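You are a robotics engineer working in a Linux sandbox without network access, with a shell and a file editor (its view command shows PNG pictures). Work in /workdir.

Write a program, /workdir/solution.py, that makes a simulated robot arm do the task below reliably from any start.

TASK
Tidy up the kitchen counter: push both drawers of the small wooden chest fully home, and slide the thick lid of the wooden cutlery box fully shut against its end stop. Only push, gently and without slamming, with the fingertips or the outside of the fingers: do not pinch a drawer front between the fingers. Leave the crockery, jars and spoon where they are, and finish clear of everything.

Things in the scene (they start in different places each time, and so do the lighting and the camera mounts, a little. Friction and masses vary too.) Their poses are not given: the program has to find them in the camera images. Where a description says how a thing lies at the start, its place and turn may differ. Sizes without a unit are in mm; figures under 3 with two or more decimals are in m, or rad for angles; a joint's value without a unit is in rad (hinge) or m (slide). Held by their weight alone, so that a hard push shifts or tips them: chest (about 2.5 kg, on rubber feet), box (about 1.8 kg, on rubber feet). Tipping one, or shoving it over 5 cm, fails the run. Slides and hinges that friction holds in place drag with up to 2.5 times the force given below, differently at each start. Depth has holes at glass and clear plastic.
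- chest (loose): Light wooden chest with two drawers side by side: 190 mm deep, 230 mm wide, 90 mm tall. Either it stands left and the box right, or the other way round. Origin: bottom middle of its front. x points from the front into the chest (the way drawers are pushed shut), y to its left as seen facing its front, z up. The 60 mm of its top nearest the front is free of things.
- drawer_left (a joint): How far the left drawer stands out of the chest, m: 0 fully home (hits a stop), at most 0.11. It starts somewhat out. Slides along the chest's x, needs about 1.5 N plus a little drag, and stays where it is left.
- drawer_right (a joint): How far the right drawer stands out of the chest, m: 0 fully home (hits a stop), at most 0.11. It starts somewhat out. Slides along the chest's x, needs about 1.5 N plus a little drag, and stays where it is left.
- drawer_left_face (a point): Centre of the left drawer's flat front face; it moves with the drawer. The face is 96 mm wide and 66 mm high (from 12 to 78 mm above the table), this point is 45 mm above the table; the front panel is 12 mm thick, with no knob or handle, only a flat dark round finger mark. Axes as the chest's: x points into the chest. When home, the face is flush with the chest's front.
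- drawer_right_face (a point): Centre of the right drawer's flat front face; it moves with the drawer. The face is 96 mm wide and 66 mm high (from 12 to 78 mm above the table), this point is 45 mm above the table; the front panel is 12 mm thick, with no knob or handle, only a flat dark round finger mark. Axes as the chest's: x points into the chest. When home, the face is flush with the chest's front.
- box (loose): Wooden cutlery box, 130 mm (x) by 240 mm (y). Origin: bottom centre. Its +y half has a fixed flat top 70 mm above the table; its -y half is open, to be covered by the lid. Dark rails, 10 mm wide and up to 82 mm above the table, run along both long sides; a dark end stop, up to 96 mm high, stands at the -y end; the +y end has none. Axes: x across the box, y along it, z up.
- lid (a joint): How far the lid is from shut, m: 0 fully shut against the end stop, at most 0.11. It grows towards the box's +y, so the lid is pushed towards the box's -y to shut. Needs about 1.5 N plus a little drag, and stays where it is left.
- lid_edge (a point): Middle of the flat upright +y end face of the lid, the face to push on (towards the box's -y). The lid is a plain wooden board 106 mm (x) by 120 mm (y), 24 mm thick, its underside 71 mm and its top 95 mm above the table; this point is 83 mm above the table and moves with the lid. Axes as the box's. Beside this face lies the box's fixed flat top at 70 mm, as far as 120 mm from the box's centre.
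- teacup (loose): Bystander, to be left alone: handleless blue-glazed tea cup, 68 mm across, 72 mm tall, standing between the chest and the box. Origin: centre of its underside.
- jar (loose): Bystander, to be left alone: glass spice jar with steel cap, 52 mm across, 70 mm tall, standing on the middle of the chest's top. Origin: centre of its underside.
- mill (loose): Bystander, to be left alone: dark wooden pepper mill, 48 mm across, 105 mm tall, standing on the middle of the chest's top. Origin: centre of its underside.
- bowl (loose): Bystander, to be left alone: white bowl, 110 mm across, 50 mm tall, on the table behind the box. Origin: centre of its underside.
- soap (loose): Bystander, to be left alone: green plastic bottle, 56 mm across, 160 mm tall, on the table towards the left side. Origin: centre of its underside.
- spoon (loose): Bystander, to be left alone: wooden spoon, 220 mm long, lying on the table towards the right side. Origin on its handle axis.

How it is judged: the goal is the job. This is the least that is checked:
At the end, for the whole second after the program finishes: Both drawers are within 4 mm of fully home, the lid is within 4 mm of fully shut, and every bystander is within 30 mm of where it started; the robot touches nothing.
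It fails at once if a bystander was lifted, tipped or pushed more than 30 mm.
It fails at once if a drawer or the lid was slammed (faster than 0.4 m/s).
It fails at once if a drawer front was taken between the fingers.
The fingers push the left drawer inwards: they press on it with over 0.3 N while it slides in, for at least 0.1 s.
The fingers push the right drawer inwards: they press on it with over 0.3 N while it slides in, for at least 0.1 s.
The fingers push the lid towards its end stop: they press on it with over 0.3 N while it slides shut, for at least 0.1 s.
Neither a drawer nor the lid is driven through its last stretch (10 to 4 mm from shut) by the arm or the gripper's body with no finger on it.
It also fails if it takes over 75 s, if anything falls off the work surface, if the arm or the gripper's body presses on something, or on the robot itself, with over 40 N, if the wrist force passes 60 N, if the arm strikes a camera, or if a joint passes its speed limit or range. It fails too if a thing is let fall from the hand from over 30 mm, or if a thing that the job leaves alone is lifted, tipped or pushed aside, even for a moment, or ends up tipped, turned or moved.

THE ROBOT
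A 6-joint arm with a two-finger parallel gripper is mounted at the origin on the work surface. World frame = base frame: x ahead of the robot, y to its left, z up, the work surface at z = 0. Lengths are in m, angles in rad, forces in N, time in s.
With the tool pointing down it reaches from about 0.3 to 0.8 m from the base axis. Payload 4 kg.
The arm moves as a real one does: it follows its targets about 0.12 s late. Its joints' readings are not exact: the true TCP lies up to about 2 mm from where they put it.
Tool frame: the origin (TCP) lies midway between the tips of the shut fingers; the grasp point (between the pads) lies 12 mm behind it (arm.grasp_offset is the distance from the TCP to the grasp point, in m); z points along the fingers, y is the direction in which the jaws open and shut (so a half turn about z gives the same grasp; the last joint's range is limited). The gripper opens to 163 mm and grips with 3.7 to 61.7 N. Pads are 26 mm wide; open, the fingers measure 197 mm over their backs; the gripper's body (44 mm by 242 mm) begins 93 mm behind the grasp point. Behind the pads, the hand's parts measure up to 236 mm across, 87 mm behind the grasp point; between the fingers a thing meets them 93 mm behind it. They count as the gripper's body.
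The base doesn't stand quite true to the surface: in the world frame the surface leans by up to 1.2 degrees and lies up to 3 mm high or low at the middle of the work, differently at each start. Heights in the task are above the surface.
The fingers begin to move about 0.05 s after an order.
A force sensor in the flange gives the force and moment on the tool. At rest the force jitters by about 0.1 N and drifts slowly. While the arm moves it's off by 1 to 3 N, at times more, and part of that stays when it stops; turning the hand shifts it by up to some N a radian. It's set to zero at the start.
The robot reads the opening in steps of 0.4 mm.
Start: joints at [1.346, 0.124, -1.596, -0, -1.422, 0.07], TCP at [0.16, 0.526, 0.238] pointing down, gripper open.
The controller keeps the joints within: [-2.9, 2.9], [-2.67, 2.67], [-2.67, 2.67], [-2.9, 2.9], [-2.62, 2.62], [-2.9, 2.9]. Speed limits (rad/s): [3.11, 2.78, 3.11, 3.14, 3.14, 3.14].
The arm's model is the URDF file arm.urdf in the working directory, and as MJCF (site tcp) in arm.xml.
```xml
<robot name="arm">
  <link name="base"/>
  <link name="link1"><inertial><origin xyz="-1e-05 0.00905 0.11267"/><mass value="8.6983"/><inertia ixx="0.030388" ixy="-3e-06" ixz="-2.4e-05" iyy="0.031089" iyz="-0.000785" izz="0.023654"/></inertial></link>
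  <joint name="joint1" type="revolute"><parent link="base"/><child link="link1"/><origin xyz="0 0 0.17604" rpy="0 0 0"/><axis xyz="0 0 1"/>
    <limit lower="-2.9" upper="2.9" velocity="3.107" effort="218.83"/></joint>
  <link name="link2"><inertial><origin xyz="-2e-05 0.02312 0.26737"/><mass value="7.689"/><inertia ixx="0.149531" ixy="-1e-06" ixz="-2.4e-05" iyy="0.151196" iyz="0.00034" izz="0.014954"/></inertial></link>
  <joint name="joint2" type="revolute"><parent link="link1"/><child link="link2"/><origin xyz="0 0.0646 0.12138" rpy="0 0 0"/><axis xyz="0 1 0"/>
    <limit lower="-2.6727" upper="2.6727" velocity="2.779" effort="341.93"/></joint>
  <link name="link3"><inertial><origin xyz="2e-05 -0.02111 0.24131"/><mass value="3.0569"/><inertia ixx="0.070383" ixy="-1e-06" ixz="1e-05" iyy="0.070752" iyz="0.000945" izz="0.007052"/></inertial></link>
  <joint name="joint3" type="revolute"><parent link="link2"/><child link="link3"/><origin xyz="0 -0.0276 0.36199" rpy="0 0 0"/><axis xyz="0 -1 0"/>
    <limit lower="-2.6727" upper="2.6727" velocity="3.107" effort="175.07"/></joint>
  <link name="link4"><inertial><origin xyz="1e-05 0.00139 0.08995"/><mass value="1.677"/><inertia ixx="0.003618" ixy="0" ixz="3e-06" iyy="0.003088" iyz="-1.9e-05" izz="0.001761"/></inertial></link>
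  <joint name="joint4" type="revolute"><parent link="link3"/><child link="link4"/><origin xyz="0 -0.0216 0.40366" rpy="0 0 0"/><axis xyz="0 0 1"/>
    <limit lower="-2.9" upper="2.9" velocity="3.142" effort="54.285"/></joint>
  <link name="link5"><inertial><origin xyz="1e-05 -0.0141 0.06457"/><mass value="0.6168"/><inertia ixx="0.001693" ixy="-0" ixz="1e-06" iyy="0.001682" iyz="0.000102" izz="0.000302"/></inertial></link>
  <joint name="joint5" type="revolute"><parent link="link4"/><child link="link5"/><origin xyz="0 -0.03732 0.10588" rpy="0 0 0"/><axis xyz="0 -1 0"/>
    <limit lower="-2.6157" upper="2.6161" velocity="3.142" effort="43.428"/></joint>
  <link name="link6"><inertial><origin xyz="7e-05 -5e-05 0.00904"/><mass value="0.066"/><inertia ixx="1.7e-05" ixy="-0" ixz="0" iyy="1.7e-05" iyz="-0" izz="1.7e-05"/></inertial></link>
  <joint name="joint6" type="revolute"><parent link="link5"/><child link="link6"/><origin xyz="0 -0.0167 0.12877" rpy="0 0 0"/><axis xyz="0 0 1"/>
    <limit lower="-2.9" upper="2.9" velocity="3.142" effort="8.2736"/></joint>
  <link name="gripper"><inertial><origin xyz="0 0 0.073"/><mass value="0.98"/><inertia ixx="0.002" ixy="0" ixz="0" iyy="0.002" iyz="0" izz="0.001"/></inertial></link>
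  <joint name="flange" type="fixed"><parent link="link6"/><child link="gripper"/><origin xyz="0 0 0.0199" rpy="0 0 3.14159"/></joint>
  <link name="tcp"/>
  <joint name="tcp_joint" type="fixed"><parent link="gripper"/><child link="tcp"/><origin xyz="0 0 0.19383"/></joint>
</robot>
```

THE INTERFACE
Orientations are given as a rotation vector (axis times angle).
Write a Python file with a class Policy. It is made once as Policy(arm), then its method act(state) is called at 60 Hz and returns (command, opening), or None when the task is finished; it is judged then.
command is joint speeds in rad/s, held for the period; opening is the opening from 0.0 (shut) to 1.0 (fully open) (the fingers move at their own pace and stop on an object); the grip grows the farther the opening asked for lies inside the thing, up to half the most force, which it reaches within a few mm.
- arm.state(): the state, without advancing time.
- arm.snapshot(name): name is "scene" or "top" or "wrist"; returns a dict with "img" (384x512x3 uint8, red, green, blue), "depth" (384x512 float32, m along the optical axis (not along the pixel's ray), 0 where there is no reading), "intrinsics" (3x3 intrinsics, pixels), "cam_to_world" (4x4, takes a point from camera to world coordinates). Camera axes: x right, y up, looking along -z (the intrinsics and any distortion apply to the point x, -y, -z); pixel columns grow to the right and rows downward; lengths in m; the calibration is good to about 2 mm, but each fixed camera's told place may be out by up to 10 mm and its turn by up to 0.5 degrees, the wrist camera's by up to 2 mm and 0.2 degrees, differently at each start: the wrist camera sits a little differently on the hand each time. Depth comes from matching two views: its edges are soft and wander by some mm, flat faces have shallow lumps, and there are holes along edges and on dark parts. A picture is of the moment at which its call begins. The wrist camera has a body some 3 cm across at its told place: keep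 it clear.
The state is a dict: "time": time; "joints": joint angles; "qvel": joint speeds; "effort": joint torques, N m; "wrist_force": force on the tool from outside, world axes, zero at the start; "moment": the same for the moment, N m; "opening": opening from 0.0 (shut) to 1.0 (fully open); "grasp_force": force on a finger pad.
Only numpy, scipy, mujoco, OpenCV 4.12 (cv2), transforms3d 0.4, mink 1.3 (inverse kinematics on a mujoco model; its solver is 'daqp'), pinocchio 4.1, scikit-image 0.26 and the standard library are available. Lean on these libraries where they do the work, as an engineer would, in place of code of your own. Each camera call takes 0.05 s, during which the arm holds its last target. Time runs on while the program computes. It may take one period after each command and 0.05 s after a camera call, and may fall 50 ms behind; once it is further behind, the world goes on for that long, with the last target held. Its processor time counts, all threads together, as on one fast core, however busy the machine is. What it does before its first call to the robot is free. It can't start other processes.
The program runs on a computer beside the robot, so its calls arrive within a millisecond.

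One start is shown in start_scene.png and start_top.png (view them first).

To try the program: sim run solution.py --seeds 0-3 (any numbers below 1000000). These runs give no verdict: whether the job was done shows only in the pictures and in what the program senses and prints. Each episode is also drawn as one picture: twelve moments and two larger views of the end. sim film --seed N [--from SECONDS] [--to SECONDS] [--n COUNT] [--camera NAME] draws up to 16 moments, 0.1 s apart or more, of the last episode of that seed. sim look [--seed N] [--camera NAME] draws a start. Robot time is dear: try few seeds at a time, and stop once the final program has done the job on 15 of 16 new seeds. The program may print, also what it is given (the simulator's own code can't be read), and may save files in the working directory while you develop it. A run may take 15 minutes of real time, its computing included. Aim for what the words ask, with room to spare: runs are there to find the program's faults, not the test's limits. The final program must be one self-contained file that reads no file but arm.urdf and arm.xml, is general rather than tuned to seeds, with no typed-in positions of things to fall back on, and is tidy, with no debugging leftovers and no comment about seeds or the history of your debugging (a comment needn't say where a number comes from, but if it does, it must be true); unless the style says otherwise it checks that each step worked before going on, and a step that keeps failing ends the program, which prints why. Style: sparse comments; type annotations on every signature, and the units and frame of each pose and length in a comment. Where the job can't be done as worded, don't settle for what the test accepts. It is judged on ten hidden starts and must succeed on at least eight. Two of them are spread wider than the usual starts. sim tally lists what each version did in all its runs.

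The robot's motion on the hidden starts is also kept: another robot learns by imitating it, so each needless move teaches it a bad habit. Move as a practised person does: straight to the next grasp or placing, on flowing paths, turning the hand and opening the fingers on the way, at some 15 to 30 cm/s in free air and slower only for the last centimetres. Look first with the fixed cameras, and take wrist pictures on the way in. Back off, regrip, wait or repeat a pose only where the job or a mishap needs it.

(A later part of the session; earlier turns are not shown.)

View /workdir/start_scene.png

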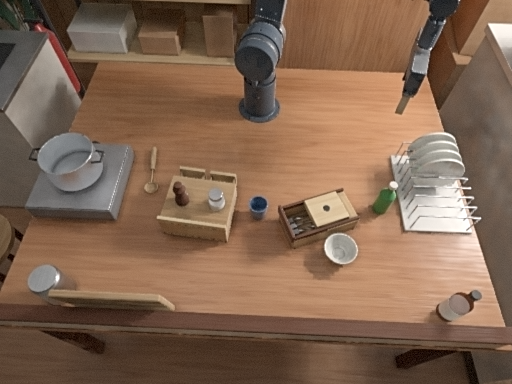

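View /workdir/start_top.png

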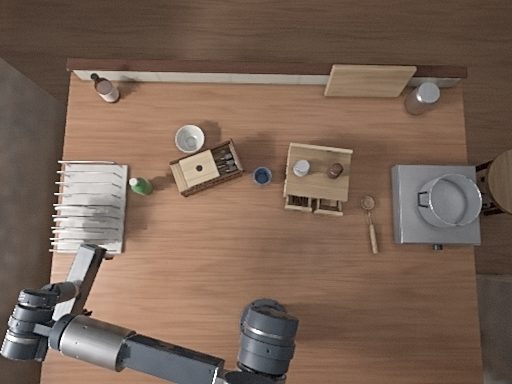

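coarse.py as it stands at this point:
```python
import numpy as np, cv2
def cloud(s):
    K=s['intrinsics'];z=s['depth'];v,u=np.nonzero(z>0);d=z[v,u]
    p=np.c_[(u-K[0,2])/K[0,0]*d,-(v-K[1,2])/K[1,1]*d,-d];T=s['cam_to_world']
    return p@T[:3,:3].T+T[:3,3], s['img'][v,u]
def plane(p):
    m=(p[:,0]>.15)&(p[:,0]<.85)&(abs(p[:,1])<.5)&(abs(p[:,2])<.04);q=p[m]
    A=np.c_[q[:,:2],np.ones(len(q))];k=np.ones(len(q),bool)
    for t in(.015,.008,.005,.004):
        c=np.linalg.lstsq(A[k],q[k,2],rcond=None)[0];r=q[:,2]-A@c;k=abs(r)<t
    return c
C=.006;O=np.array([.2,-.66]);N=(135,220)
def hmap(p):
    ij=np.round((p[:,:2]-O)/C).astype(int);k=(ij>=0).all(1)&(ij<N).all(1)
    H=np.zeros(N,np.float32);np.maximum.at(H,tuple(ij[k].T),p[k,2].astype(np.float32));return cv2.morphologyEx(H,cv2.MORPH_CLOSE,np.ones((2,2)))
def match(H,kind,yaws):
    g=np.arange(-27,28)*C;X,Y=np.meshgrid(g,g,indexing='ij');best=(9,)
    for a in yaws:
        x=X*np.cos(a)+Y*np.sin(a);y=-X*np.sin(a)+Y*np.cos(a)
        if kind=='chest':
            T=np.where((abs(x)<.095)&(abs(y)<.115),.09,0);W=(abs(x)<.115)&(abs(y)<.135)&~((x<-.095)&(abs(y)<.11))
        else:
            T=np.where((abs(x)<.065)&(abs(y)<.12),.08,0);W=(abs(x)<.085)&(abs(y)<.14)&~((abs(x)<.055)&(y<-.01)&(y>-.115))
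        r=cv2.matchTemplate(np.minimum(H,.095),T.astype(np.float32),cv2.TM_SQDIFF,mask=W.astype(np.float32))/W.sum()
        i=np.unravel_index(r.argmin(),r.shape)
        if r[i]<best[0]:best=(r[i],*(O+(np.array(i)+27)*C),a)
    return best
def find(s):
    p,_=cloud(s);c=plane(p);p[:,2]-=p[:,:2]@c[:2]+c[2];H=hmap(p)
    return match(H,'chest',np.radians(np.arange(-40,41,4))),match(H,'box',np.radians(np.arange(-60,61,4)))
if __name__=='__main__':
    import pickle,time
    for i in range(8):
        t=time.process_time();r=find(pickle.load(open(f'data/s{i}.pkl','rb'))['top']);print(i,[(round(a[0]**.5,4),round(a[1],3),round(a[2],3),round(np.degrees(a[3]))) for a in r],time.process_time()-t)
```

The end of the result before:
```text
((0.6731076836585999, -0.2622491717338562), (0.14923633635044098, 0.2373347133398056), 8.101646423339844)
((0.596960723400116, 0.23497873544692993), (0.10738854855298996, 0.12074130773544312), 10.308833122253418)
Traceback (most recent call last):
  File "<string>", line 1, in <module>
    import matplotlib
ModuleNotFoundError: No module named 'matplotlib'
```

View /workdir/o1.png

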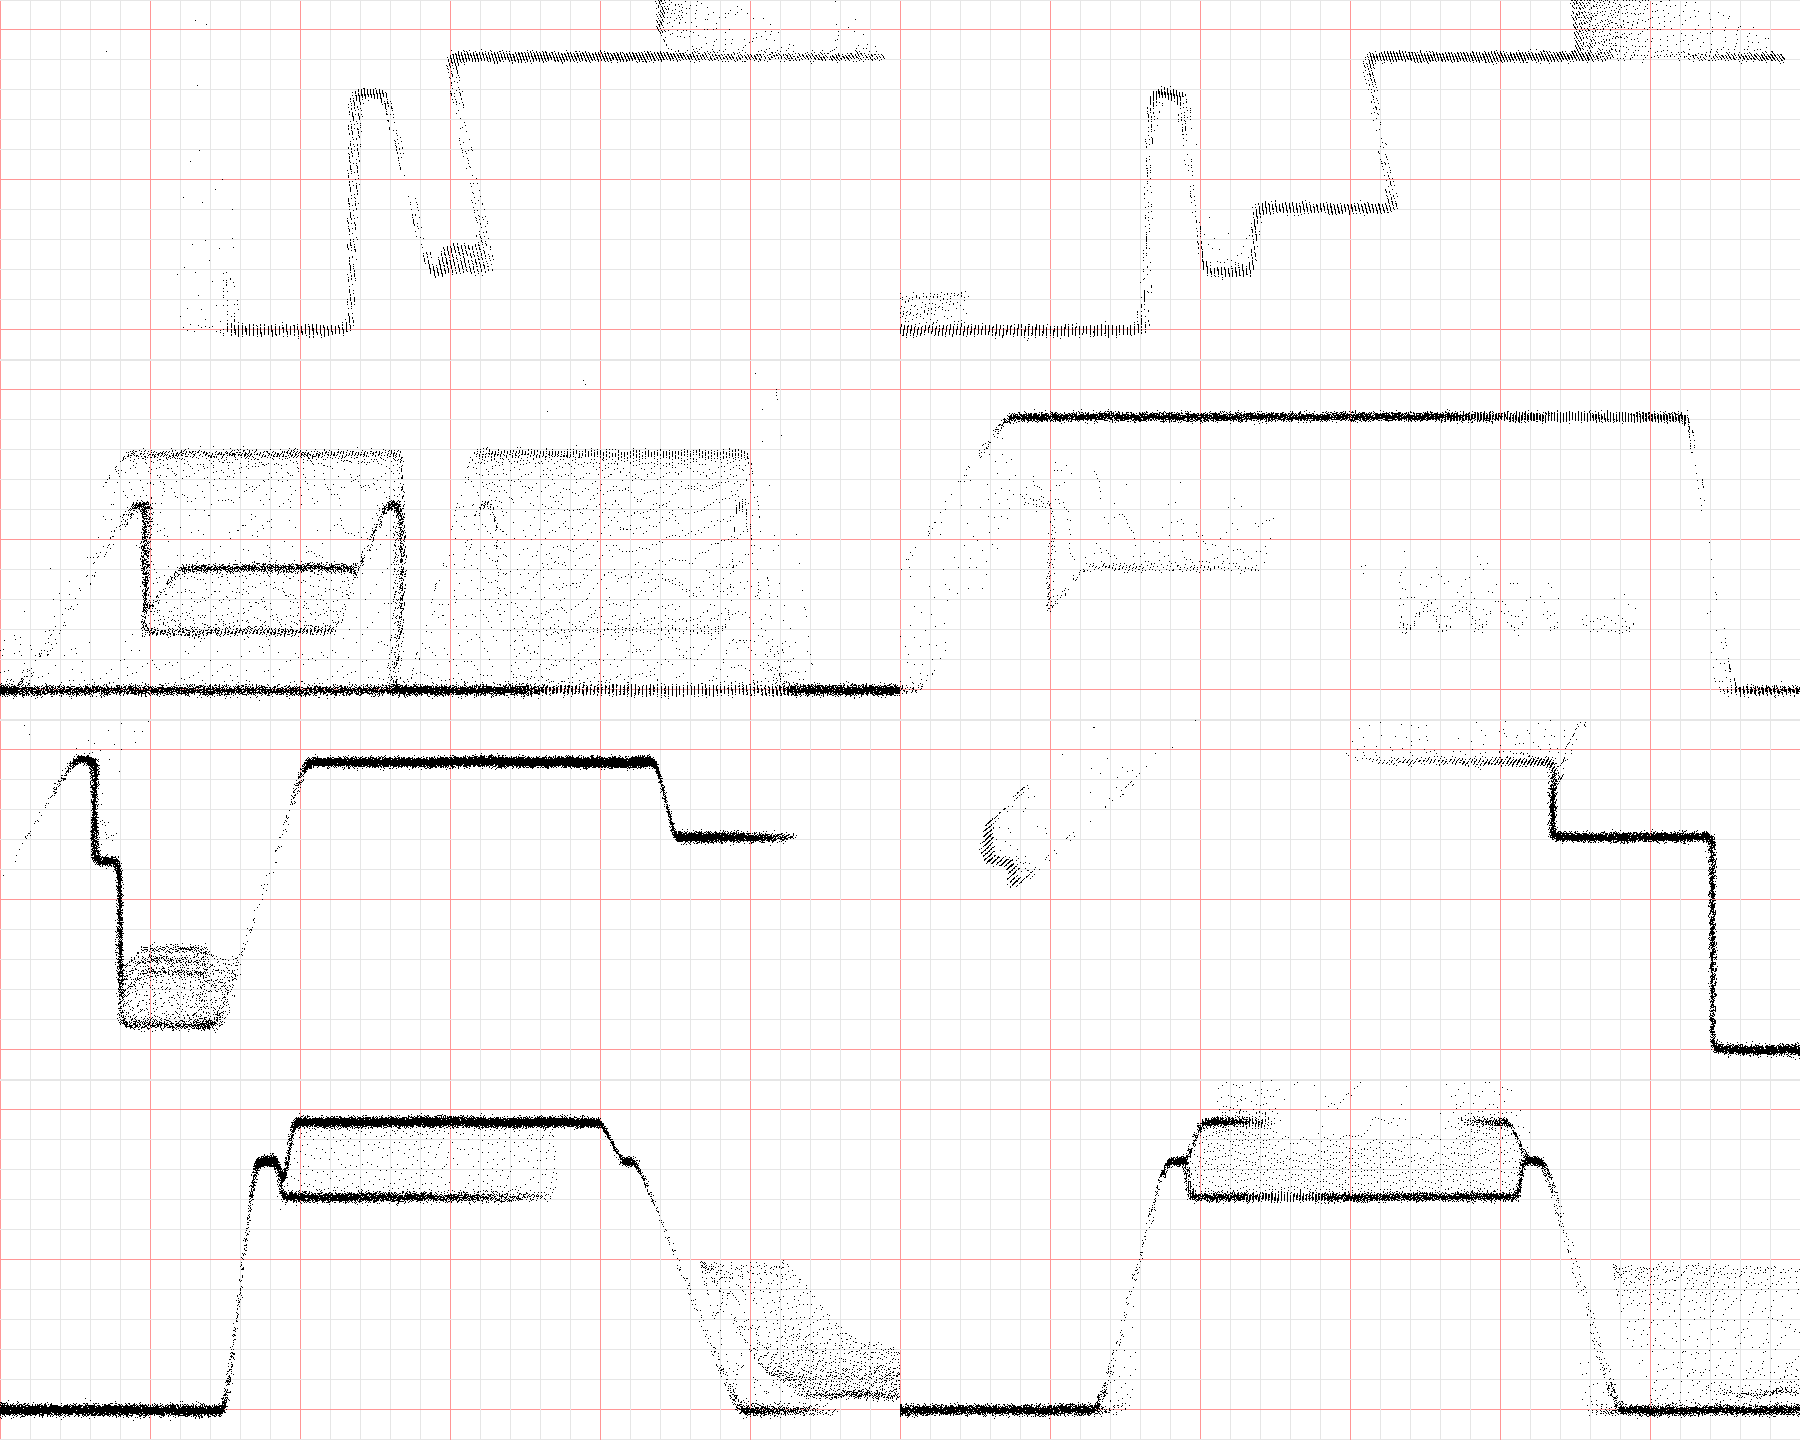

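```bash
cd /workdir; cat > solution.py <<'E'
"""Push two drawers and a sliding lid shut with the tips of the closed fingers.

Lengths are in m, angles in rad, forces in N. Three frames are used:
world: the robot's base frame. A "height" is measured from the table instead of from z = 0.
piece: on the chest or the box; x is the pushing direction, 0 at the shut face; y is to its left.
tool:  origin at the TCP, z along the fingers, the wrist camera on the +x side.
A hand pose is (x, y, z, yaw, lean x, lean y) in the world: the TCP, the heading of the tool's
x axis, and the angle by which the fingers point away from straight down, as a vector.
"""
from __future__ import annotations

from collections import deque
from dataclasses import dataclass, field
from itertools import product
from typing import Any, Generator

import cv2
import mink
import mujoco
import numpy as np
from scipy.interpolate import BSpline
from scipy.optimize import least_squares
from scipy.spatial.transform import Rotation

Array = np.ndarray
Command = tuple[Array, float]  # joint speeds in rad/s, finger opening

DT = 1 / 60  # s
CRUISE, SLIDE, CREEP = 0.28, 0.06, 0.014  # m/s: free air, pushing, meeting the stop
ACCEL = 0.7  # m/s^2
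TURN_RATE = 1.5  # rad/s
JOINT_RATE = 2.3  # rad/s
CREEP_ZONE = 0.007  # m either side of the expected stop
STOP_FORCE, BUMP_FORCE = 4.0, 11.0  # N of sudden rise
SHUT = 0.003  # m: an opening that is accepted as shut
MARGIN = 0.02  # m of clearance aimed for
LOOK_AHEAD = 0.14  # m of path, at least, between the wrist picture and first contact
ATTEMPTS = 3
SHOULDER, WRIST, REACH = 0.297, 0.343, 0.80  # m: world z, distance behind the TCP, easy reach
WRIST_TURN = 2.65  # rad of the last joint's range that plans may use

# m, tool frame: fingers, body and camera as (centre x, half x, half y, z of the lower face)
HAND = np.array([[0.0, 0.013, 0.018, 0.0], [0.0, 0.022, 0.121, -0.097], [0.072, 0.02, 0.02, -0.154]])
TIP = np.array(list(product((-0.012, 0.012), (-0.015, 0.015), (-0.003,))))  # m, tool frame
CELL = 0.007  # m
MAP_ORIGIN, MAP_SHAPE = np.array([0.2, -0.66]), (115, 190)  # m, world xy; cells


class Failure(Exception):
    """The job cannot go on."""


@dataclass
class Part:
    """A drawer or the lid."""
    name: str
    y: float  # m, piece frame: middle of the face
    top: float  # m, height of the face's upper edge
    out: float = 0.0  # m from shut


@dataclass
class Piece:
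    """The chest or the box."""
    name: str
    outline: tuple[float, float, float]  # m, piece frame: least x, greatest x, half width
    rim: tuple[float, ...]  # m, heights of the flat tops along the outline
    rim_end: float  # m, piece frame: the outline is fitted up to this x
    blocks: list[tuple[float, ...]]  # m, piece frame: (least x, greatest x, y, half width, height)
    headings: Array  # rad, world: pushing directions to search
    hand_turn: float  # rad from the pushing direction to the tool's x axis
    holds: list[tuple[float, float]]  # (TCP height in m, forward lean in rad), best first
    parts: list[Part]
    pose: Array = field(default_factory=lambda: np.zeros(3))  # world x, y in m; heading in rad
    table: Array = field(default_factory=lambda: np.zeros(3))  # world z = a x + b y + c, in m
    sighted: bool = False

    @property
    def ahead(self) -> Array:
        return planar(self.pose[2])[:, 0]

    def to_world(self, points: Array) -> Array:
        """(x, y, height) in the piece frame to world xyz, m."""
        xy = points[..., :2] @ planar(self.pose[2]).T + self.pose[:2]
        z = points[..., 2] + xy @ self.table[:2] + self.table[2]
        return np.concatenate([xy, z[..., None]], -1)

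    def tops(self, without: Part | None = None) -> Array:
        """Points on the upper faces, world xyz in m."""
        blocks = self.blocks + [(-p.out, 0.01, p.y, 0.05, p.top) for p in self.parts if p is not without]
        grids = [np.meshgrid(span(x0, x1), span(y - half, y + half), [height])
                 for x0, x1, y, half, height in blocks]
        return self.to_world(np.vstack([np.stack(g, -1).reshape(-1, 3) for g in grids]))

    def landmarks(self) -> Array:
        """What a wrist picture has to show, world xyz in m."""
        near, _, half = self.outline
        points = list(product((near, near + 0.04), (-half, half), self.rim[:1]))
        points += [(-p.out, p.y + side, p.top) for p in self.parts for side in (-0.04, 0.04)]
        return self.to_world(np.array(points))


def make_pieces() -> tuple[Piece, Piece]:
    chest = Piece(
        "chest", (0.0, 0.19, 0.115), (0.09,), 0.15,
        [(0.0, 0.19, 0.0, 0.115, 0.09), (0.065, 0.15, 0.0, 0.09, 0.195)],  # carcass; jar and mill
        np.radians(np.arange(-45, 46, 5)), 0.0, [(0.058, 0.3), (0.065, 0.16)],
        [Part("left drawer", 0.056, 0.078), Part("right drawer", -0.056, 0.078)])
    box = Piece(
        "box", (-0.12, 0.12, 0.065), (0.07, 0.082), 0.0,
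        [(-0.12, 0.0, 0.0, 0.055, 0.07), (0.0, 0.13, 0.0, 0.065, 0.096),
         (-0.12, 0.0, 0.06, 0.005, 0.082), (-0.12, 0.0, -0.06, 0.005, 0.082)],
        np.radians(np.arange(-150, -29, 5)), np.pi, [(0.081, 0.1)], [Part("lid", 0.0, 0.095)])
    return chest, box


# ---------------------------------------------------------------- geometry

def span(low: float, high: float) -> Array:
    return np.linspace(low, high, int((high - low) / 0.012) + 2)


def planar(angle: float) -> Array:
    return np.array([[np.cos(angle), -np.sin(angle)], [np.sin(angle), np.cos(angle)]])


def to_piece(points: Array, pose: Array) -> Array:
    """World xy to the xy of a piece at pose (x, y, heading), m."""
    return (points[..., :2] - pose[:2]) @ planar(pose[2])


def outline_distance(xy: Array, outline: tuple[float, float, float]) -> Array:
    """Signed distance from a rectangle, piece frame, m."""
    near, far, half = outline
    return np.maximum(np.abs(xy[..., 0] - (near + far) / 2) - (far - near) / 2, np.abs(xy[..., 1]) - half)


def rotations(poses: Array) -> Array:
    """Tool-to-world rotation matrices of hand poses."""
    poses = np.atleast_2d(poses)
    zero = np.zeros(len(poses))
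    lean = Rotation.from_rotvec(np.c_[poses[:, 5], -poses[:, 4], zero])
    return (lean * Rotation.from_euler("ZX", np.c_[poses[:, 3], zero + np.pi])).as_matrix()


def to_tool(points: Array, poses: Array) -> Array:
    """World points in the tool frame of each hand pose, m."""
    return (points[None] - poses[:, None, :3]) @ rotations(poses)


def clearance(poses: Array, tops: Array) -> Array:
    """Distance in m from the hand, at each pose, to the nearest of the tops (world xyz)."""
    low, high = poses[:, :3].min(0) - (0.17, 0.17, 0.04), poses[:, :3].max(0) + (0.17, 0.17, 0.3)
    tops = tops[((tops > low) & (tops < high)).all(1)]
    x, y, z = np.moveaxis(to_tool(tops, poses).astype(np.float32), -1, 0)
    squares = [np.maximum(np.abs(x - centre) - half_x, 0) ** 2 + np.maximum(np.abs(y) - half_y, 0) ** 2
               + np.maximum(z - face, 0) ** 2 for centre, half_x, half_y, face in HAND.tolist()]
    return np.sqrt(np.min(squares, axis=(0, 2), initial=1.0))


# ---------------------------------------------------------------- vision

def project(points: Array, intrinsics: Array) -> Array:
    """Camera-frame points in m to (column, row)."""
    depth = np.maximum(-points[..., 2:], 1e-3)
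    return points[..., :2] * (1, -1) / depth * intrinsics.diagonal()[:2] + intrinsics[:2, 2]


class WristCamera:
    """What the wrist camera can see past the shut fingers."""

    def __init__(self, shot: dict[str, Array], tool_to_world: Array) -> None:
        self.mount = np.linalg.inv(tool_to_world) @ shot["cam_to_world"]  # camera to tool, m
        self.intrinsics = shot["intrinsics"]
        hidden = np.zeros(shot["depth"].shape, np.uint8)
        for _, half_x, half_y, face in HAND[:2]:
            corners = np.array(list(product((-half_x, half_x), (-half_y, half_y), (face, -0.12))))
            cv2.fillConvexPoly(hidden, cv2.convexHull(self.pixels(corners)), 1)
        self.hidden = cv2.dilate(hidden, np.ones((11, 11), np.uint8)) > 0
        self.clear = cv2.erode(np.uint8(~self.hidden), np.ones((21, 21), np.uint8), borderValue=0) > 0

    def pixels(self, points: Array) -> Array:
        """Tool-frame points in m to (column, row)."""
        local = (points - self.mount[:3, 3]) @ self.mount[:3, :3]
        return project(local, self.intrinsics).round().astype(np.int32)

    def sees(self, points: Array, poses: Array) -> Array:
        """For each hand pose, which world points are well inside the picture."""
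        local = to_tool(points, poses)
        pixel = np.clip(self.pixels(local), 0, np.array(self.clear.shape[::-1]) - 1)
        return self.clear[pixel[..., 1], pixel[..., 0]] & (np.linalg.norm(local, axis=-1) < 0.33)


class View:
    """A depth picture as world points and heights above the table, m."""

    def __init__(self, shot: dict[str, Array], hidden: Array | None = None) -> None:
        depth = cv2.medianBlur(shot["depth"], 3)
        k, pose = shot["intrinsics"].astype(np.float32), shot["cam_to_world"].astype(np.float32)
        rows, cols = np.indices(depth.shape, np.float32)
        rays = np.stack([(cols - k[0, 2]) / k[0, 0], (k[1, 2] - rows) / k[1, 1], -np.ones_like(depth)], -1)
        self.xyz = cv2.transform(rays * depth[..., None], pose[:3])
        self.valid = (depth > 0) if hidden is None else (depth > 0) & ~hidden
        self.table = self.fit_table()
        self.height = self.xyz @ np.float32([-self.table[0], -self.table[1], 1]) - np.float32(self.table[2])
        self.floor = cv2.erode(np.where(self.valid, self.height, np.float32(1)), np.ones((9, 9), np.uint8))

    def fit_table(self) -> Array:
        points = self.xyz[::4, ::4][self.valid[::4, ::4]].astype(float)
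        points = points[(np.abs(points - (0.5, 0, 0)) < (0.4, 0.55, 0.035)).all(1)]
        if len(points) < 200:
            raise Failure("the table is not in view")
        design = np.c_[points[:, :2], np.ones(len(points))]
        error = points[:, 2] - np.percentile(points[:, 2], 35)
        for limit in (0.015, 0.008, 0.005, 0.003):
            keep = np.abs(error) < limit
            plane = np.linalg.lstsq(design[keep], points[keep, 2], rcond=None)[0]
            error = points[:, 2] - design @ plane
        return plane

    def level(self, height: float) -> Array:
        """Mask of the flat tops at a height in m."""
        mask = np.uint8(self.valid & (np.abs(self.height - height) < 0.0035))
        return cv2.morphologyEx(mask, cv2.MORPH_OPEN, np.ones((3, 3), np.uint8))

    def brink(self, height: float) -> Array:
        """World points where a flat top at this height drops away, m."""
        mask = self.level(height)
        border = mask > cv2.erode(mask, np.ones((3, 3), np.uint8))
        return self.xyz[border & (self.floor < height - 0.015)]

    def standing(self, pieces: tuple[Piece, ...], mask: Array) -> Array:
        """Tops of the things other than the pieces, world xyz in m."""
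        points = self.xyz[mask & self.valid & (self.height > 0.03)]
        points = points[(np.abs(points[:, :2] - (0.5, 0)) < (0.5, 0.8)).all(1)]
        points = points[np.argsort(-points[:, 2])]
        cells = np.floor(points[:, :2] / CELL).astype(int) @ (1000, 1)
        points = points[np.unique(cells, return_index=True)[1]].astype(float)
        for piece in pieces:
            xy = to_piece(points, piece.pose)
            own = outline_distance(xy, piece.outline) < 0.015
            for part in piece.parts:
                own |= outline_distance(xy - (0, part.y), (-part.out, 0.0, 0.05)) < 0.012
            points = points[~own]
        return points


def height_map(view: View) -> Array:
    cells = np.round((view.xyz[view.valid][:, :2] - MAP_ORIGIN) / CELL).astype(int)
    inside = ((cells >= 0) & (cells < MAP_SHAPE)).all(1)
    heights = np.zeros(MAP_SHAPE, np.float32)
    np.maximum.at(heights, tuple(cells[inside].T), view.height[view.valid][inside])
    return np.minimum(cv2.morphologyEx(heights, cv2.MORPH_CLOSE, np.ones((2, 2), np.uint8)), 0.095)


def locate(piece: Piece, view: View, heights: Array) -> bool:
    """Find a piece roughly, by matching its shape against a fixed camera's height map."""
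    near, far, half = piece.outline
    radius = 24  # cells
    grid = np.moveaxis(np.indices((2 * radius + 1,) * 2) - radius, 0, -1) * CELL
    best = np.inf
    for heading in piece.headings:
        xy = grid @ planar(heading) + ((near + far) / 2, 0)
        distance = outline_distance(xy, piece.outline)
        if piece.name == "chest":
            varies = (xy[..., 0] < 0) & (np.abs(xy[..., 1]) < half)
        else:
            varies = (xy[..., 0] > 0) & (distance < -0.01)
        weight = np.float32((distance < 0.02) & ~varies)
        template = np.float32((distance < 0) * max(piece.rim))
        error = cv2.matchTemplate(heights, template, cv2.TM_SQDIFF, mask=weight) / weight.sum()
        least, _, (col, row), _ = cv2.minMaxLoc(error)
        if least < best:
            centre = MAP_ORIGIN + (np.array([row, col]) + radius) * CELL
            best, piece.pose = least, np.r_[centre - planar(heading)[:, 0] * (near + far) / 2, heading]
    piece.table = view.table
    steps = np.arange(0.005, 0.125, 0.003)  # m outwards from the shut face
    for part in piece.parts:
        lane = np.stack(np.meshgrid(-steps, part.y + np.linspace(-0.03, 0.03, 7), [0.0]), -1)[:, :, 0]
        cells = np.round((piece.to_world(lane)[..., :2] - MAP_ORIGIN) / CELL).astype(int)
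        cells = np.clip(cells, 0, np.array(MAP_SHAPE) - 1)
        profile = np.median(heights[cells[..., 0], cells[..., 1]], axis=0)
        beyond = profile < (0.016 if piece.name == "chest" else 0.083)
        part.out = min(steps[np.argmax(beyond)], 0.11) if beyond.any() else 0.11
    return best < 0.035 ** 2


def refine(piece: Piece, view: View) -> bool:
    """Fit the piece's outline to the brinks in a wrist picture."""
    points = np.vstack([view.brink(height) for height in piece.rim]).astype(float)
    xy = to_piece(points, piece.pose)
    points = points[(np.abs(outline_distance(xy, piece.outline)) < 0.04) & (xy[:, 0] < piece.rim_end)][::2]

    def misfit(pose: Array) -> Array:
        return np.r_[outline_distance(to_piece(points, pose), piece.outline),
                     (pose - piece.pose) * (0.1, 0.1, 0.02)]

    pose = piece.pose
    for scale in (0.012, 0.002):
        pose = least_squares(misfit, pose, loss="cauchy", f_scale=scale, x_scale=(1, 1, 10), max_nfev=15).x
    xy = to_piece(points, pose)
    on_end = np.abs(xy[:, 0] - piece.outline[0]) < 0.003
    on_side = np.abs(np.abs(xy[:, 1]) - piece.outline[2]) < 0.004
    if on_end.sum() < 20 or on_side.sum() < 10 or np.linalg.norm(pose[:2] - piece.pose[:2]) > 0.05:
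        return False
    piece.pose, piece.table = pose, view.table
    return True


def measure_opening(piece: Piece, part: Part, view: View) -> float:
    """How far, in m, the part's top reaches out past the shut face in a wrist picture."""
    x, y = to_piece(view.xyz[view.level(part.top) > 0], piece.pose).T
    x = x[(np.abs(y - part.y) < 0.044) & (np.abs(x + part.out) < 0.035)]
    if len(x) < 40:
        return 0.0
    counts, edges = np.histogram(x, np.arange(x.min(), x.max() + 0.004, 0.002))
    front = edges[np.argmax(counts > 0.3 * counts.max())]
    return max(-float(np.percentile(x[np.abs(x - front - 0.002) < 0.005], 8)), 0.0)


# ---------------------------------------------------------------- planning

@dataclass
class Stroke:
    """A straight push, as hand poses."""
    standoff: Array
    touch: Array
    home: Array
    ahead: Array  # change of hand pose per m of push


@dataclass
class Route:
    poses: Array  # hand poses, one per control period
    look: int | None = None  # the period in which to take a wrist picture


def make_stroke(piece: Piece, part: Part, gap: float, side: float, twist: float,
                hold: tuple[float, float]) -> Stroke:
    """gap: m before the face; side: m left of its middle; twist: rad about the vertical."""
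    height, tilt = hold
    face, behind = piece.to_world(np.array([[0.0, part.y + side, height], [-1.0, part.y + side, height]]))
    ahead = np.r_[face - behind, 0, 0, 0]
    lean = tilt * piece.ahead
    for x in (0.0, -part.out - gap):  # far from the base, lean outwards to spare the elbow
        wrist = face[:2] + x * piece.ahead - WRIST * lean
        radius = np.linalg.norm(wrist)
        lean = lean + wrist / radius * max(np.hypot(radius, 0.17 + WRIST - SHOULDER) - REACH, 0) / WRIST
    home = np.r_[face, piece.pose[2] + piece.hand_turn + twist, lean]
    home -= ahead * (TIP @ rotations(home)[0].T @ ahead[:3]).max()
    return Stroke(home - (part.out + gap) * ahead, home - part.out * ahead, home, ahead)


def choose_stroke(piece: Piece, part: Part, obstacles: Array) -> Stroke:
    """The plainest way of pushing that keeps the hand clear of the obstacles (world xyz, m)."""
    sides = (0.0, 0.018, -0.018, 0.033, -0.033) if piece.name == "chest" else (0.0, 0.015, -0.015)
    options = product((MARGIN, 0.013, 0.008), sides, (0.0, 0.25, -0.25, 0.5, -0.5), piece.holds)

    def oddness(option: tuple[Any, ...]) -> float:
        gap, side, twist, hold = option
        return (MARGIN - gap) ** 2 + (0.12 * side) ** 2 + (0.012 * twist) ** 2 + piece.holds.index(hold) * 2e-5

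    best, least, room = None, np.inf, 0.0
    for option in sorted(options, key=oddness):
        if oddness(option) >= least:
            break
        stroke = make_stroke(piece, part, *option)
        poses = np.linspace(stroke.standoff, stroke.home, 4)
        if np.abs(np.arctan2(poses[:, 1], poses[:, 0]) - poses[:, 3]).max() > WRIST_TURN:
            continue
        free = clearance(poses, obstacles).min()
        cost = oddness(option) + max(MARGIN - free, 0) ** 2
        if cost < least:
            best, least, room = stroke, cost, free
    if piece.sighted and room < 0.002 or best is None:
        raise Failure(f"there is no room for the hand at the {part.name}")
    return best


def spline(corners: list[Array], count: int) -> tuple[Array, Array]:
    """Hand poses along a path that rounds off the corners, and the distance to each in m."""
    spans = len(corners) - 2
    knots = np.r_[0, 0, np.arange(spans + 1), spans, spans]
    poses = BSpline(knots, np.array(corners), 2)(np.linspace(0, spans, count))
    return poses, np.r_[0, np.cumsum(np.linalg.norm(np.diff(poses[:, :3], axis=0), axis=1))]


def schedule(poses: Array, limit: Array, speed: float) -> Array:
    """Time in s at each pose, from a start speed and speed limits in m/s, ending at rest."""
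    steps = np.diff(poses, axis=0)
    length = np.maximum(np.linalg.norm(steps[:, :3], axis=1), 1e-7)
    bend = np.linalg.norm(np.diff(steps[:, :3] / length[:, None], axis=0), axis=1) / length[1:]
    turn = np.linalg.norm(steps[:, 3:], axis=1) / length
    speeds = np.minimum(limit, np.sqrt(ACCEL / np.r_[1e-6, bend + 1e-6, 1e-6]))
    speeds = np.minimum(speeds, TURN_RATE / np.r_[turn + 1e-6, 1e-6])
    speeds[0], speeds[-1] = speed, 0.0
    budget = 2 * ACCEL * np.r_[0, np.cumsum(length)]
    rising = np.minimum.accumulate(speeds ** 2 - budget) + budget
    falling = np.minimum.accumulate((speeds ** 2 + budget)[::-1])[::-1] - budget
    speeds = np.sqrt(np.maximum(np.minimum(rising, falling), 0))
    return np.r_[0, np.cumsum(2 * length / (speeds[1:] + speeds[:-1] + 1e-9))]


def sample(poses: Array, times: Array) -> Array:
    ticks = np.arange(DT, times[-1] + DT, DT)
    return np.stack([np.interp(ticks, times, column) for column in poses.T], -1)


def approaches(start: Array, lead: Array, stroke: Stroke) -> list[list[Array]]:
    """Corner lists from the start pose, setting off by way of lead, up to first contact."""
    goal = stroke.standoff
    distance = max(np.linalg.norm(goal[:2] - lead[:2]), 1e-3)
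    middles = [[]]
    for rise, slant in product((0.04, 0.07, 0.11, 0.15, 0.19, 0.23), (0.0, 0.05, 0.11)):
        share = min(slant / distance, 0.4)
        over, lift = goal.copy(), lead + (goal - lead) * share / 2
        over[:2] += (lead - goal)[:2] * share
        over[2] = lift[2] = goal[2] + rise
        middles.append([over])
        if lift[2] > lead[2]:
            middles.append([lift, over])
    level = goal + (lead - goal) - stroke.ahead * ((lead - goal) @ stroke.ahead)
    if abs(lead[2] - goal[2]) < 0.02:
        middles.append([level])
    head = [start] if np.allclose(start, lead) else [start, lead]
    return [head + middle + [goal] for middle in middles]


def plan_route(start: Array, lead: Array, speed: float, stroke: Stroke, obstacles: Array,
               camera: WristCamera, landmarks: Array | None) -> Route:
    """The shortest clear way into the stroke and on through it, passing a view of the landmarks."""
    paths = [(*spline(corners + [stroke.touch], 28), corners) for corners in approaches(start, lead, stroke)]
    least = np.inf
    for poses, along, corners in sorted(paths, key=lambda path: path[1][-1]):
        cost, look = along[-1], None
        if landmarks is not None and cost < least:
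            early = np.linspace(0, max(along[-1] - LOOK_AHEAD, 0), 24)
            views = np.stack([np.interp(early, along, column) for column in poses.T], -1)
            unseen = 1 - camera.sees(landmarks, views).mean(1) + 0.1 * (early[-1] - early)
            cost, look = cost + unseen.min(), early[unseen.argmin()]
        if cost >= least:
            continue
        from_ends = np.minimum(*(np.linalg.norm(poses[:, :3] - end[:3], axis=1) for end in (start, stroke.touch)))
        wanted = np.minimum(0.25 * from_ends, MARGIN if landmarks is None else 1.5 * MARGIN)
        free = clearance(poses, obstacles)
        cost += 25 * np.maximum(wanted - free, 0).max() + ((free == 0) & (from_ends > 0.02)).any()
        if cost < least:
            least, best, best_look, blocked = cost, corners, look, ((free == 0) & (from_ends > 0.02)).any()
    if blocked and landmarks is None:
        raise Failure("there is no clear way for the hand")

    poses, along = spline(best + [stroke.touch], 300)
    travel = (stroke.home - stroke.touch) @ stroke.ahead
    push = np.linspace(0, travel + CREEP_ZONE, 120)[1:]
    poses = np.vstack([poses, stroke.touch + push[:, None] * stroke.ahead])
    to_go = np.r_[along[-1] - along, -push]  # m to first contact
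    limit = np.clip(SLIDE + 2.5 * (to_go - 0.008), SLIDE, CRUISE)
    limit = np.minimum(limit, CREEP + 4 * np.maximum(to_go + travel - CREEP_ZONE, 0))
    times = schedule(poses, limit, speed)
    look = None if best_look is None else int(np.interp(best_look, along, times[:len(along)]) / DT)
    return Route(sample(poses, times), look)


# ---------------------------------------------------------------- the robot

class Policy:
    def __init__(self, arm: Any) -> None:
        cv2.setNumThreads(1)
        self.arm = arm
        model = mujoco.MjModel.from_xml_path("arm.xml")
        self.target, self.actual = mink.Configuration(model), mink.Configuration(model)
        self.task = mink.FrameTask("tcp", "site", position_cost=1.0, orientation_cost=0.3)
        self.limits = [mink.ConfigurationLimit(model),
                       mink.VelocityLimit(model, {f"joint{i + 1}": JOINT_RATE for i in range(6)})]
        self.pieces = make_pieces()
        self.clutter = np.zeros((0, 3))  # tops of the bystanders, world xyz in m
        self.trail: deque[Array] = deque(maxlen=16)  # the latest hand poses asked for
        self.forces: deque[Array] = deque(maxlen=30)  # N, world
        self.backwards = np.zeros(6)  # change of hand pose that leads away from the last push
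        self.job = self.run()

    def act(self, state: dict[str, Any]) -> Command | None:
        self.actual.update(state["joints"])
        self.forces.append(np.array(state["wrist_force"]))
        return next(self.job, None)

    def run(self) -> Generator[Command, None, None]:
        try:
            self.survey()
            for piece in sorted(self.pieces, key=lambda piece: -piece.pose[1]):
                for part in piece.parts:
                    yield from self.shut(piece, part)
            print("Done: both drawers and the lid are shut.")
        except Failure as failure:
            print(f"Giving up: {failure}.")
        yield from self.withdraw()

    def tool(self) -> Array:
        """Measured tool-to-world transform, m."""
        return self.actual.get_transform_frame_to_world("tcp", "site").as_matrix()

    def steer(self, pose: Array) -> Command:
        self.trail.append(pose)
        rotation = mink.SO3.from_matrix(rotations(pose)[0])
        self.task.set_target(mink.SE3.from_rotation_and_translation(rotation, pose[:3]))
        speeds = mink.solve_ik(self.target, [self.task], DT, "daqp", damping=1e-5, limits=self.limits)
        self.target.integrate_inplace(speeds, DT)
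        return speeds, 0.0

    def survey(self) -> None:
        """Find the pieces and the bystanders with a fixed camera."""
        tool = self.tool()
        self.target.update(self.actual.q)
        self.trail.append(np.r_[tool[:3, 3], np.arctan2(tool[1, 0], tool[0, 0]), tool[:2, 2]])
        self.camera = WristCamera(self.arm.snapshot("wrist"), tool)
        for name in ("top", "scene"):
            view = View(self.arm.snapshot(name))
            heights = height_map(view)
            if all(locate(piece, view, heights) for piece in self.pieces):
                robot = cv2.dilate(np.uint8(view.valid & (view.height > 0.23)), np.ones((11, 11), np.uint8))
                self.clutter = view.standing(self.pieces, robot == 0) + (0, 0, 0.012)  # soft depth blunts peaks
                return
        raise Failure("the fixed cameras do not show the chest and the box")

    def sight(self, piece: Piece) -> None:
        """Update the piece, its parts and the bystanders near it from a wrist picture."""
        tool, before = self.tool(), piece.pose
        view = View(self.arm.snapshot("wrist"), self.camera.hidden)
        if not refine(piece, view):
            return
        openings = [measure_opening(piece, part, view) for part in piece.parts]
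        if any(abs(out - part.out) > 0.03 for out, part in zip(openings, piece.parts)):
            return
        for out, part in zip(openings, piece.parts):
            part.out = out
        if not any(other.sighted for other in self.pieces):  # the fixed camera's error is shared
            shift = np.r_[piece.pose[:2] - before[:2], 0]
            self.clutter = self.clutter + shift
            for other in self.pieces:
                if other is not piece:
                    other.pose = other.pose + shift
        piece.sighted = True
        pose = np.r_[tool[:3, 3], np.arctan2(tool[1, 0], tool[0, 0]), tool[:2, 2]]
        replaced = self.camera.sees(self.clutter, pose[None])[0] & (self.clutter[:, 2] < 0.11)
        crests = view.height > cv2.dilate(view.height * view.valid, np.ones((5, 5), np.uint8)) - 0.008
        self.clutter = np.vstack([self.clutter[~replaced], view.standing(self.pieces, crests)])

    def plan(self, piece: Piece, part: Part, velocity: Array) -> tuple[Stroke, Route]:
        """velocity: rate of change of the hand pose, per s."""
        others = np.vstack([self.clutter] + [p.tops() for p in self.pieces if p is not piece])
        own = piece.tops()
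        stroke = choose_stroke(piece, part, np.vstack([others, own[own[:, 2] > 0.15]]))
        landmarks = None
        if not piece.sighted:
            landmarks = piece.landmarks()
            near = np.linalg.norm(self.clutter[:, None] - landmarks[4:], axis=-1).min(1, initial=1) < 0.06
            landmarks = np.vstack([landmarks, self.clutter[near][::max(near.sum() // 4, 1)]])
        start, speed = self.trail[-1], float(np.linalg.norm(velocity[:3]))
        lead = start + (0.12 * velocity if speed > 0 else self.backwards)
        return stroke, plan_route(start, lead, speed, stroke, np.vstack([others, own]), self.camera, landmarks)

    def force_rise(self) -> Array:
        """Recent change of the wrist force, world axes, N: the sensor's offset cancels."""
        forces = np.array(self.forces)
        return forces[-2:].mean(0) - np.median(forces[:-6], axis=0) if len(forces) > 12 else np.zeros(3)

    def push(self, piece: Piece, part: Part) -> Generator[Command, None, str | None]:
        """Go to the part and push it to its stop; returns what went wrong, if anything."""
        stroke, route = self.plan(piece, part, np.zeros(6))
        if route.look is not None:
            for pose in route.poses[:route.look + 1]:
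                yield self.steer(pose)
                if np.linalg.norm(self.force_rise()) > BUMP_FORCE:
                    return "the hand bumped into something"
            self.sight(piece)
            if not piece.sighted:
                return f"the wrist camera did not make out the {piece.name}"
            yield self.steer(route.poses[route.look + 1])
            stroke, route = self.plan(piece, part, (self.trail[-1] - self.trail[-2]) / DT)
        self.backwards = np.r_[0, 0, 0.004, 0, 0, 0] - 0.018 * stroke.ahead
        for pose in np.vstack([route.poses, [route.poses[-1]] * 10]):
            yield self.steer(pose)
            rise, offset = self.force_rise(), stroke.home[:3] - self.tool()[:3, 3]
            if np.linalg.norm(offset) < CREEP_ZONE and -rise @ stroke.ahead[:3] > STOP_FORCE:
                part.out = 0.0
                return None
            if np.linalg.norm(rise) > BUMP_FORCE:
                part.out = float(np.clip(offset @ stroke.ahead[:3], 0, part.out))
                return "the hand met resistance too early"
        part.out = 0.0
        return "no stop was felt"

    def shut(self, piece: Piece, part: Part) -> Generator[Command, None, None]:
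        for _ in range(ATTEMPTS):
            trouble = yield from self.push(piece, part)
            for pose in np.linspace(self.trail[-1], self.trail[0], 5)[1:]:  # take the pressure off
                yield self.steer(pose)
            if trouble is None:
                view = View(self.arm.snapshot("wrist"), self.camera.hidden)
                if not refine(piece, view):
                    print(f"The {part.name} was felt to stop at the right place, but could not be seen.")
                    return
                part.out = measure_opening(piece, part, view)
                if part.out <= SHUT:
                    print(f"The {part.name} is at its stop, seen {1000 * part.out:.1f} mm from shut.")
                    return
                trouble = f"it is still {1000 * part.out:.1f} mm open"
            else:
                piece.sighted = False
            print(f"The {part.name} is not shut yet: {trouble}.")
        raise Failure(f"the {part.name} would not shut in {ATTEMPTS} attempts")

    def withdraw(self) -> Generator[Command, None, None]:
        if not self.backwards.any():
            return
        start = self.trail[-1]
        clear = start + 1.5 * self.backwards + (0, 0, 0.07, 0, 0, 0)
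        poses, _ = spline([start, start + self.backwards, clear], 60)
        poses = sample(poses, schedule(poses, np.full(len(poses), CRUISE), 0.0))
        for pose in np.vstack([poses, [clear] * 8]):
            yield self.steer(pose)
E
cat > off.py <<'E'
import pickle,time,numpy as np,solution as S
np.set_printoptions(precision=3,suppress=True,linewidth=160)
class Arm:
    def __init__(s,d):s.d=d
    def snapshot(s,n):return s.d[n]
for i in range(8):
    d=pickle.load(open(f'data/s{i}.pkl','rb'));P=S.Policy(Arm(d));P.actual.update(d['state']['joints'])
    t=time.process_time();P.survey();t1=time.process_time()
    c=P.clutter;m=(c[:,1]>.3)&(c[:,1]<.5)&(c[:,0]>.3)&(c[:,0]<.6)
    print(i,[(p.pose,[round(q.out,3) for q in p.parts]) for p in P.pieces],len(c),'soap',c[m,2].max().round(3),round(t1-t,2))
    for pc in sorted(P.pieces,key=lambda p:-p.pose[1]):
        for q in pc.parts:
            t=time.process_time();st,r=P.plan(pc,q,np.zeros(6));t=time.process_time()-t
            print('   ',q.name,round(t,3),len(r.poses),r.look,None if r.look is None else r.poses[r.look],'zmax',r.poses[:,2].max().round(3),S.to_piece(st.standoff,pc.pose),st.standoff[2:])
            P.trail.append(st.home-.002*st.ahead);P.backwards=np.r_[0,0,.004,0,0,0]-.018*st.ahead;q.out=0;pc.sighted=True
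rng=np.random.default_rng(0)
for f in('0.15','-0.24'):
    top,ch,bx,log,pics=pickle.load(open(f'data/e_{f}.pkl','rb'))
    P=S.Policy(Arm(dict(top=top,wrist=d['wrist'])));P.actual.update(d['state']['joints']);P.survey()
    for k,pc in((0,0),(1,0),(2,1),(3,1),(4,1)):
        p=P.pieces[pc];p0=p.pose.copy();t=time.process_time();v=S.View(pics[k][1],P.camera.hidden);ok=S.refine(p,v);o=[S.measure_opening(p,q,v) for q in p.parts]
        print(f,k,ok,p0,p.pose*1000,np.array(o)*1000,[q.out for q in p.parts],round(time.process_time()-t,3));g=p.pose.copy();e=[]
        for _ in range(20):
            p.pose=g+rng.uniform(-1,1,3)*[.022,.022,.07];ok=S.refine(p,v);e.append(np.r_[abs(p.pose-g)*1000,not ok])
        print('      ',np.max(e,0));p.pose=p0
E
OMP_NUM_THREADS=1 OPENBLAS_NUM_THREADS=1 python off.py
```

```text
0 [(array([ 0.652,  0.168, -0.175]), [np.float64(0.095), np.float64(0.089)]), (array([ 0.536, -0.135, -1.222]), [np.float64(0.047)])] 3911 soap 0.179 0.1
    left drawer 0.011 335 111 [ 0.526  0.255  0.19  -0.126  0.285 -0.05 ] zmax 0.24 [-0.126  0.056] [ 0.063 -0.175  0.295 -0.052]
    right drawer 0.034 235 None None zmax 0.067 [-0.113 -0.023] [ 0.062 -0.175  0.295 -0.052]
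    lid 0.016 267 98 [ 0.526 -0.029  0.206  1.885  0.039 -0.093] zmax 0.223 [-0.079  0.   ] [ 0.083  1.92   0.034 -0.094]
1 [(array([ 0.61 , -0.256,  0.175]), [np.float64(0.044), np.float64(0.08)]), (array([ 0.599,  0.243, -1.396]), [np.float64(0.074)])] 4099 soap 0.168 0.11
    lid 0.008 291 76 [ 0.436  0.408  0.203  1.658  0.014 -0.08 ] zmax 0.238 [-0.106  0.   ] [ 0.074  1.745  0.017 -0.098]
    left drawer 0.029 310 139 [ 0.532 -0.183  0.169  0.276  0.278  0.042] zmax 0.199 [-0.074  0.056] [0.049 0.175 0.295 0.052]
    right drawer 0.007 231 None None zmax 0.102 [-0.11  -0.056] [0.049 0.175 0.295 0.052]
2 [(array([ 0.589,  0.301, -0.175]), [np.float64(0.074), np.float64(0.071)]), (array([ 0.578, -0.198, -1.92 ]), [np.float64(0.065)])] 3881 soap 0.185 0.11
    left drawer 0.021 304 95 [ 0.468  0.369  0.259 -0.314  0.147 -0.026] zmax 0.306 [-0.109  0.038] [ 0.076 -0.425  0.158 -0.028]
    right drawer 0.008 218 None None zmax 0.122 [-0.102 -0.056] [ 0.067 -0.175  0.295 -0.052]
    lid 0.023 308 73 [ 0.573  0.116  0.234  0.353  0.171 -0.068] zmax 0.236 [-0.097 -0.   ] [ 0.086  1.222 -0.034 -0.094]
3 [(array([ 0.623, -0.149,  0.   ]), [np.float64(0.05), np.float64(0.065)]), (array([ 0.655,  0.166, -1.833]), [np.float64(0.086)])] 3898 soap 0.174 0.11
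    lid 0.01 329 100 [ 0.535  0.35   0.215  1.304 -0.022 -0.081] zmax 0.238 [-0.118 -0.   ] [ 0.092  1.309 -0.026 -0.097]
    left drawer 0.023 277 102 [ 0.552 -0.069  0.189  0.106  0.273 -0.008] zmax 0.216 [-0.081  0.056] [0.066 0.    0.3   0.   ]
    right drawer 0.007 217 None None zmax 0.07 [-0.096 -0.056] [0.066 0.    0.3   0.   ]
4 [(array([ 0.554,  0.154, -0.175]), [np.float64(0.074), np.float64(0.089)]), (array([ 0.529, -0.226, -1.833]), [np.float64(0.08)])] 3988 soap 0.166 0.11
    left drawer 0.009 295 96 [ 0.432  0.256  0.181 -0.141  0.289 -0.051] zmax 0.239 [-0.104  0.056] [ 0.059 -0.175  0.295 -0.052]
    right drawer 0.007 241 None None zmax 0.113 [-0.119 -0.056] [ 0.06  -0.175  0.295 -0.052]
    lid 0.015 293 52 [ 0.525  0.052  0.185  0.174  0.22  -0.063] zmax 0.192 [-0.112 -0.   ] [ 0.082  1.309 -0.026 -0.097]
5 [(array([ 0.512, -0.252, -0.175]), [np.float64(0.101), np.float64(0.077)]), (array([ 0.627,  0.236, -2.007]), [np.float64(0.065)])] 3960 soap 0.164 0.11
    lid 0.009 296 108 [ 0.573  0.361  0.159  1.142 -0.04  -0.086] zmax 0.238 [-0.097  0.   ] [ 0.079  1.134 -0.042 -0.091]
    left drawer 0.029 379 152 [ 0.399 -0.163  0.18  -0.143  0.287 -0.053] zmax 0.238 [-0.132  0.056] [ 0.048 -0.175  0.295 -0.052]
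    right drawer 0.007 228 None None zmax 0.099 [-0.108 -0.056] [ 0.046 -0.175  0.295 -0.052]
6 [(array([ 0.602,  0.09 , -0.087]), [np.float64(0.062), np.float64(0.047)]), (array([ 0.536, -0.282, -1.571]), [np.float64(0.095)])] 3943 soap 0.171 0.11
    left drawer 0.01 302 115 [ 0.487  0.184  0.178 -0.06   0.293 -0.026] zmax 0.239 [-0.092  0.056] [ 0.058 -0.087  0.299 -0.026]
    right drawer 0.006 193 None None zmax 0.098 [-0.077 -0.056] [ 0.058 -0.087  0.299 -0.026]
    lid 0.011 303 82 [ 0.537 -0.148  0.213  1.511  0.011 -0.097] zmax 0.222 [-0.127  0.   ] [ 0.082  1.571  0.    -0.1  ]
7 [(array([ 0.602, -0.113, -0.087]), [np.float64(0.068), np.float64(0.065)]), (array([ 0.613,  0.313, -1.484]), [np.float64(0.071)])] 3955 soap 0.18 0.11
    lid 0.014 290 79 [ 0.467  0.453  0.228  1.598  0.007 -0.084] zmax 0.24 [-0.103  0.015] [ 0.09   1.658  0.009 -0.1  ]
    left drawer 0.028 316 121 [ 0.518 -0.019  0.18   0.042  0.277 -0.032] zmax 0.209 [-0.099  0.056] [ 0.059 -0.087  0.299 -0.026]
    right drawer 0.007 214 None None zmax 0.11 [-0.096 -0.056] [ 0.057 -0.087  0.299 -0.026]
0.15 0 True [ 0.652  0.168 -0.175] [ 627.554  165.188 -183.608] [81.702 74.751] [np.float64(0.095), np.float64(0.09200000000000001)] 0.01
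       [19.143 17.137 69.617  1.   ]
0.15 1 True [ 0.652  0.168 -0.175] [ 626.532  163.952 -183.671] [81.617 73.987] [np.float64(0.095), np.float64(0.09200000000000001)] 0.009
       [0.046 0.163 2.021 0.   ]
0.15 2 True [ 0.536 -0.135 -1.222] [  518.676  -134.497 -1145.894] [0.] [np.float64(0.047)] 0.011
       [21.562 20.964 65.249  1.   ]
0.15 3 True [ 0.536 -0.135 -1.222] [  520.948  -132.854 -1151.589] [35.272] [np.float64(0.047)] 0.01
       [0.707 0.315 5.91  0.   ]
0.15 4 True [ 0.536 -0.135 -1.222] [  520.784  -132.828 -1156.481] [35.092] [np.float64(0.047)] 0.01
       [0.673 0.323 6.696 0.   ]
-0.24 0 False [ 0.617 -0.256  0.175] [ 617.443 -256.497  174.533] [44.824  0.   ] [np.float64(0.049999999999999996), np.float64(0.08600000000000001)] 0.008
       [20.943 21.649 69.581  1.   ]
-0.24 1 True [ 0.617 -0.256  0.175] [ 606.343 -274.736  191.929] [32.053 71.646] [np.float64(0.049999999999999996), np.float64(0.08600000000000001)] 0.008
       [0.016 0.109 1.057 0.   ]
-0.24 2 False [ 0.599  0.243 -1.396] [  599.      243.    -1396.263] [51.485] [np.float64(0.07400000000000001)] 0.008
       [19.209 20.761 63.243  1.   ]
-0.24 3 True [ 0.599  0.243 -1.396] [  599.999   226.259 -1387.667] [67.017] [np.float64(0.07400000000000001)] 0.008
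       [0.969 0.246 8.572 0.   ]
-0.24 4 True [ 0.599  0.243 -1.396] [  600.084   226.392 -1386.708] [67.272] [np.float64(0.07400000000000001)] 0.008
       [0.135 0.025 1.268 0.   ]
```

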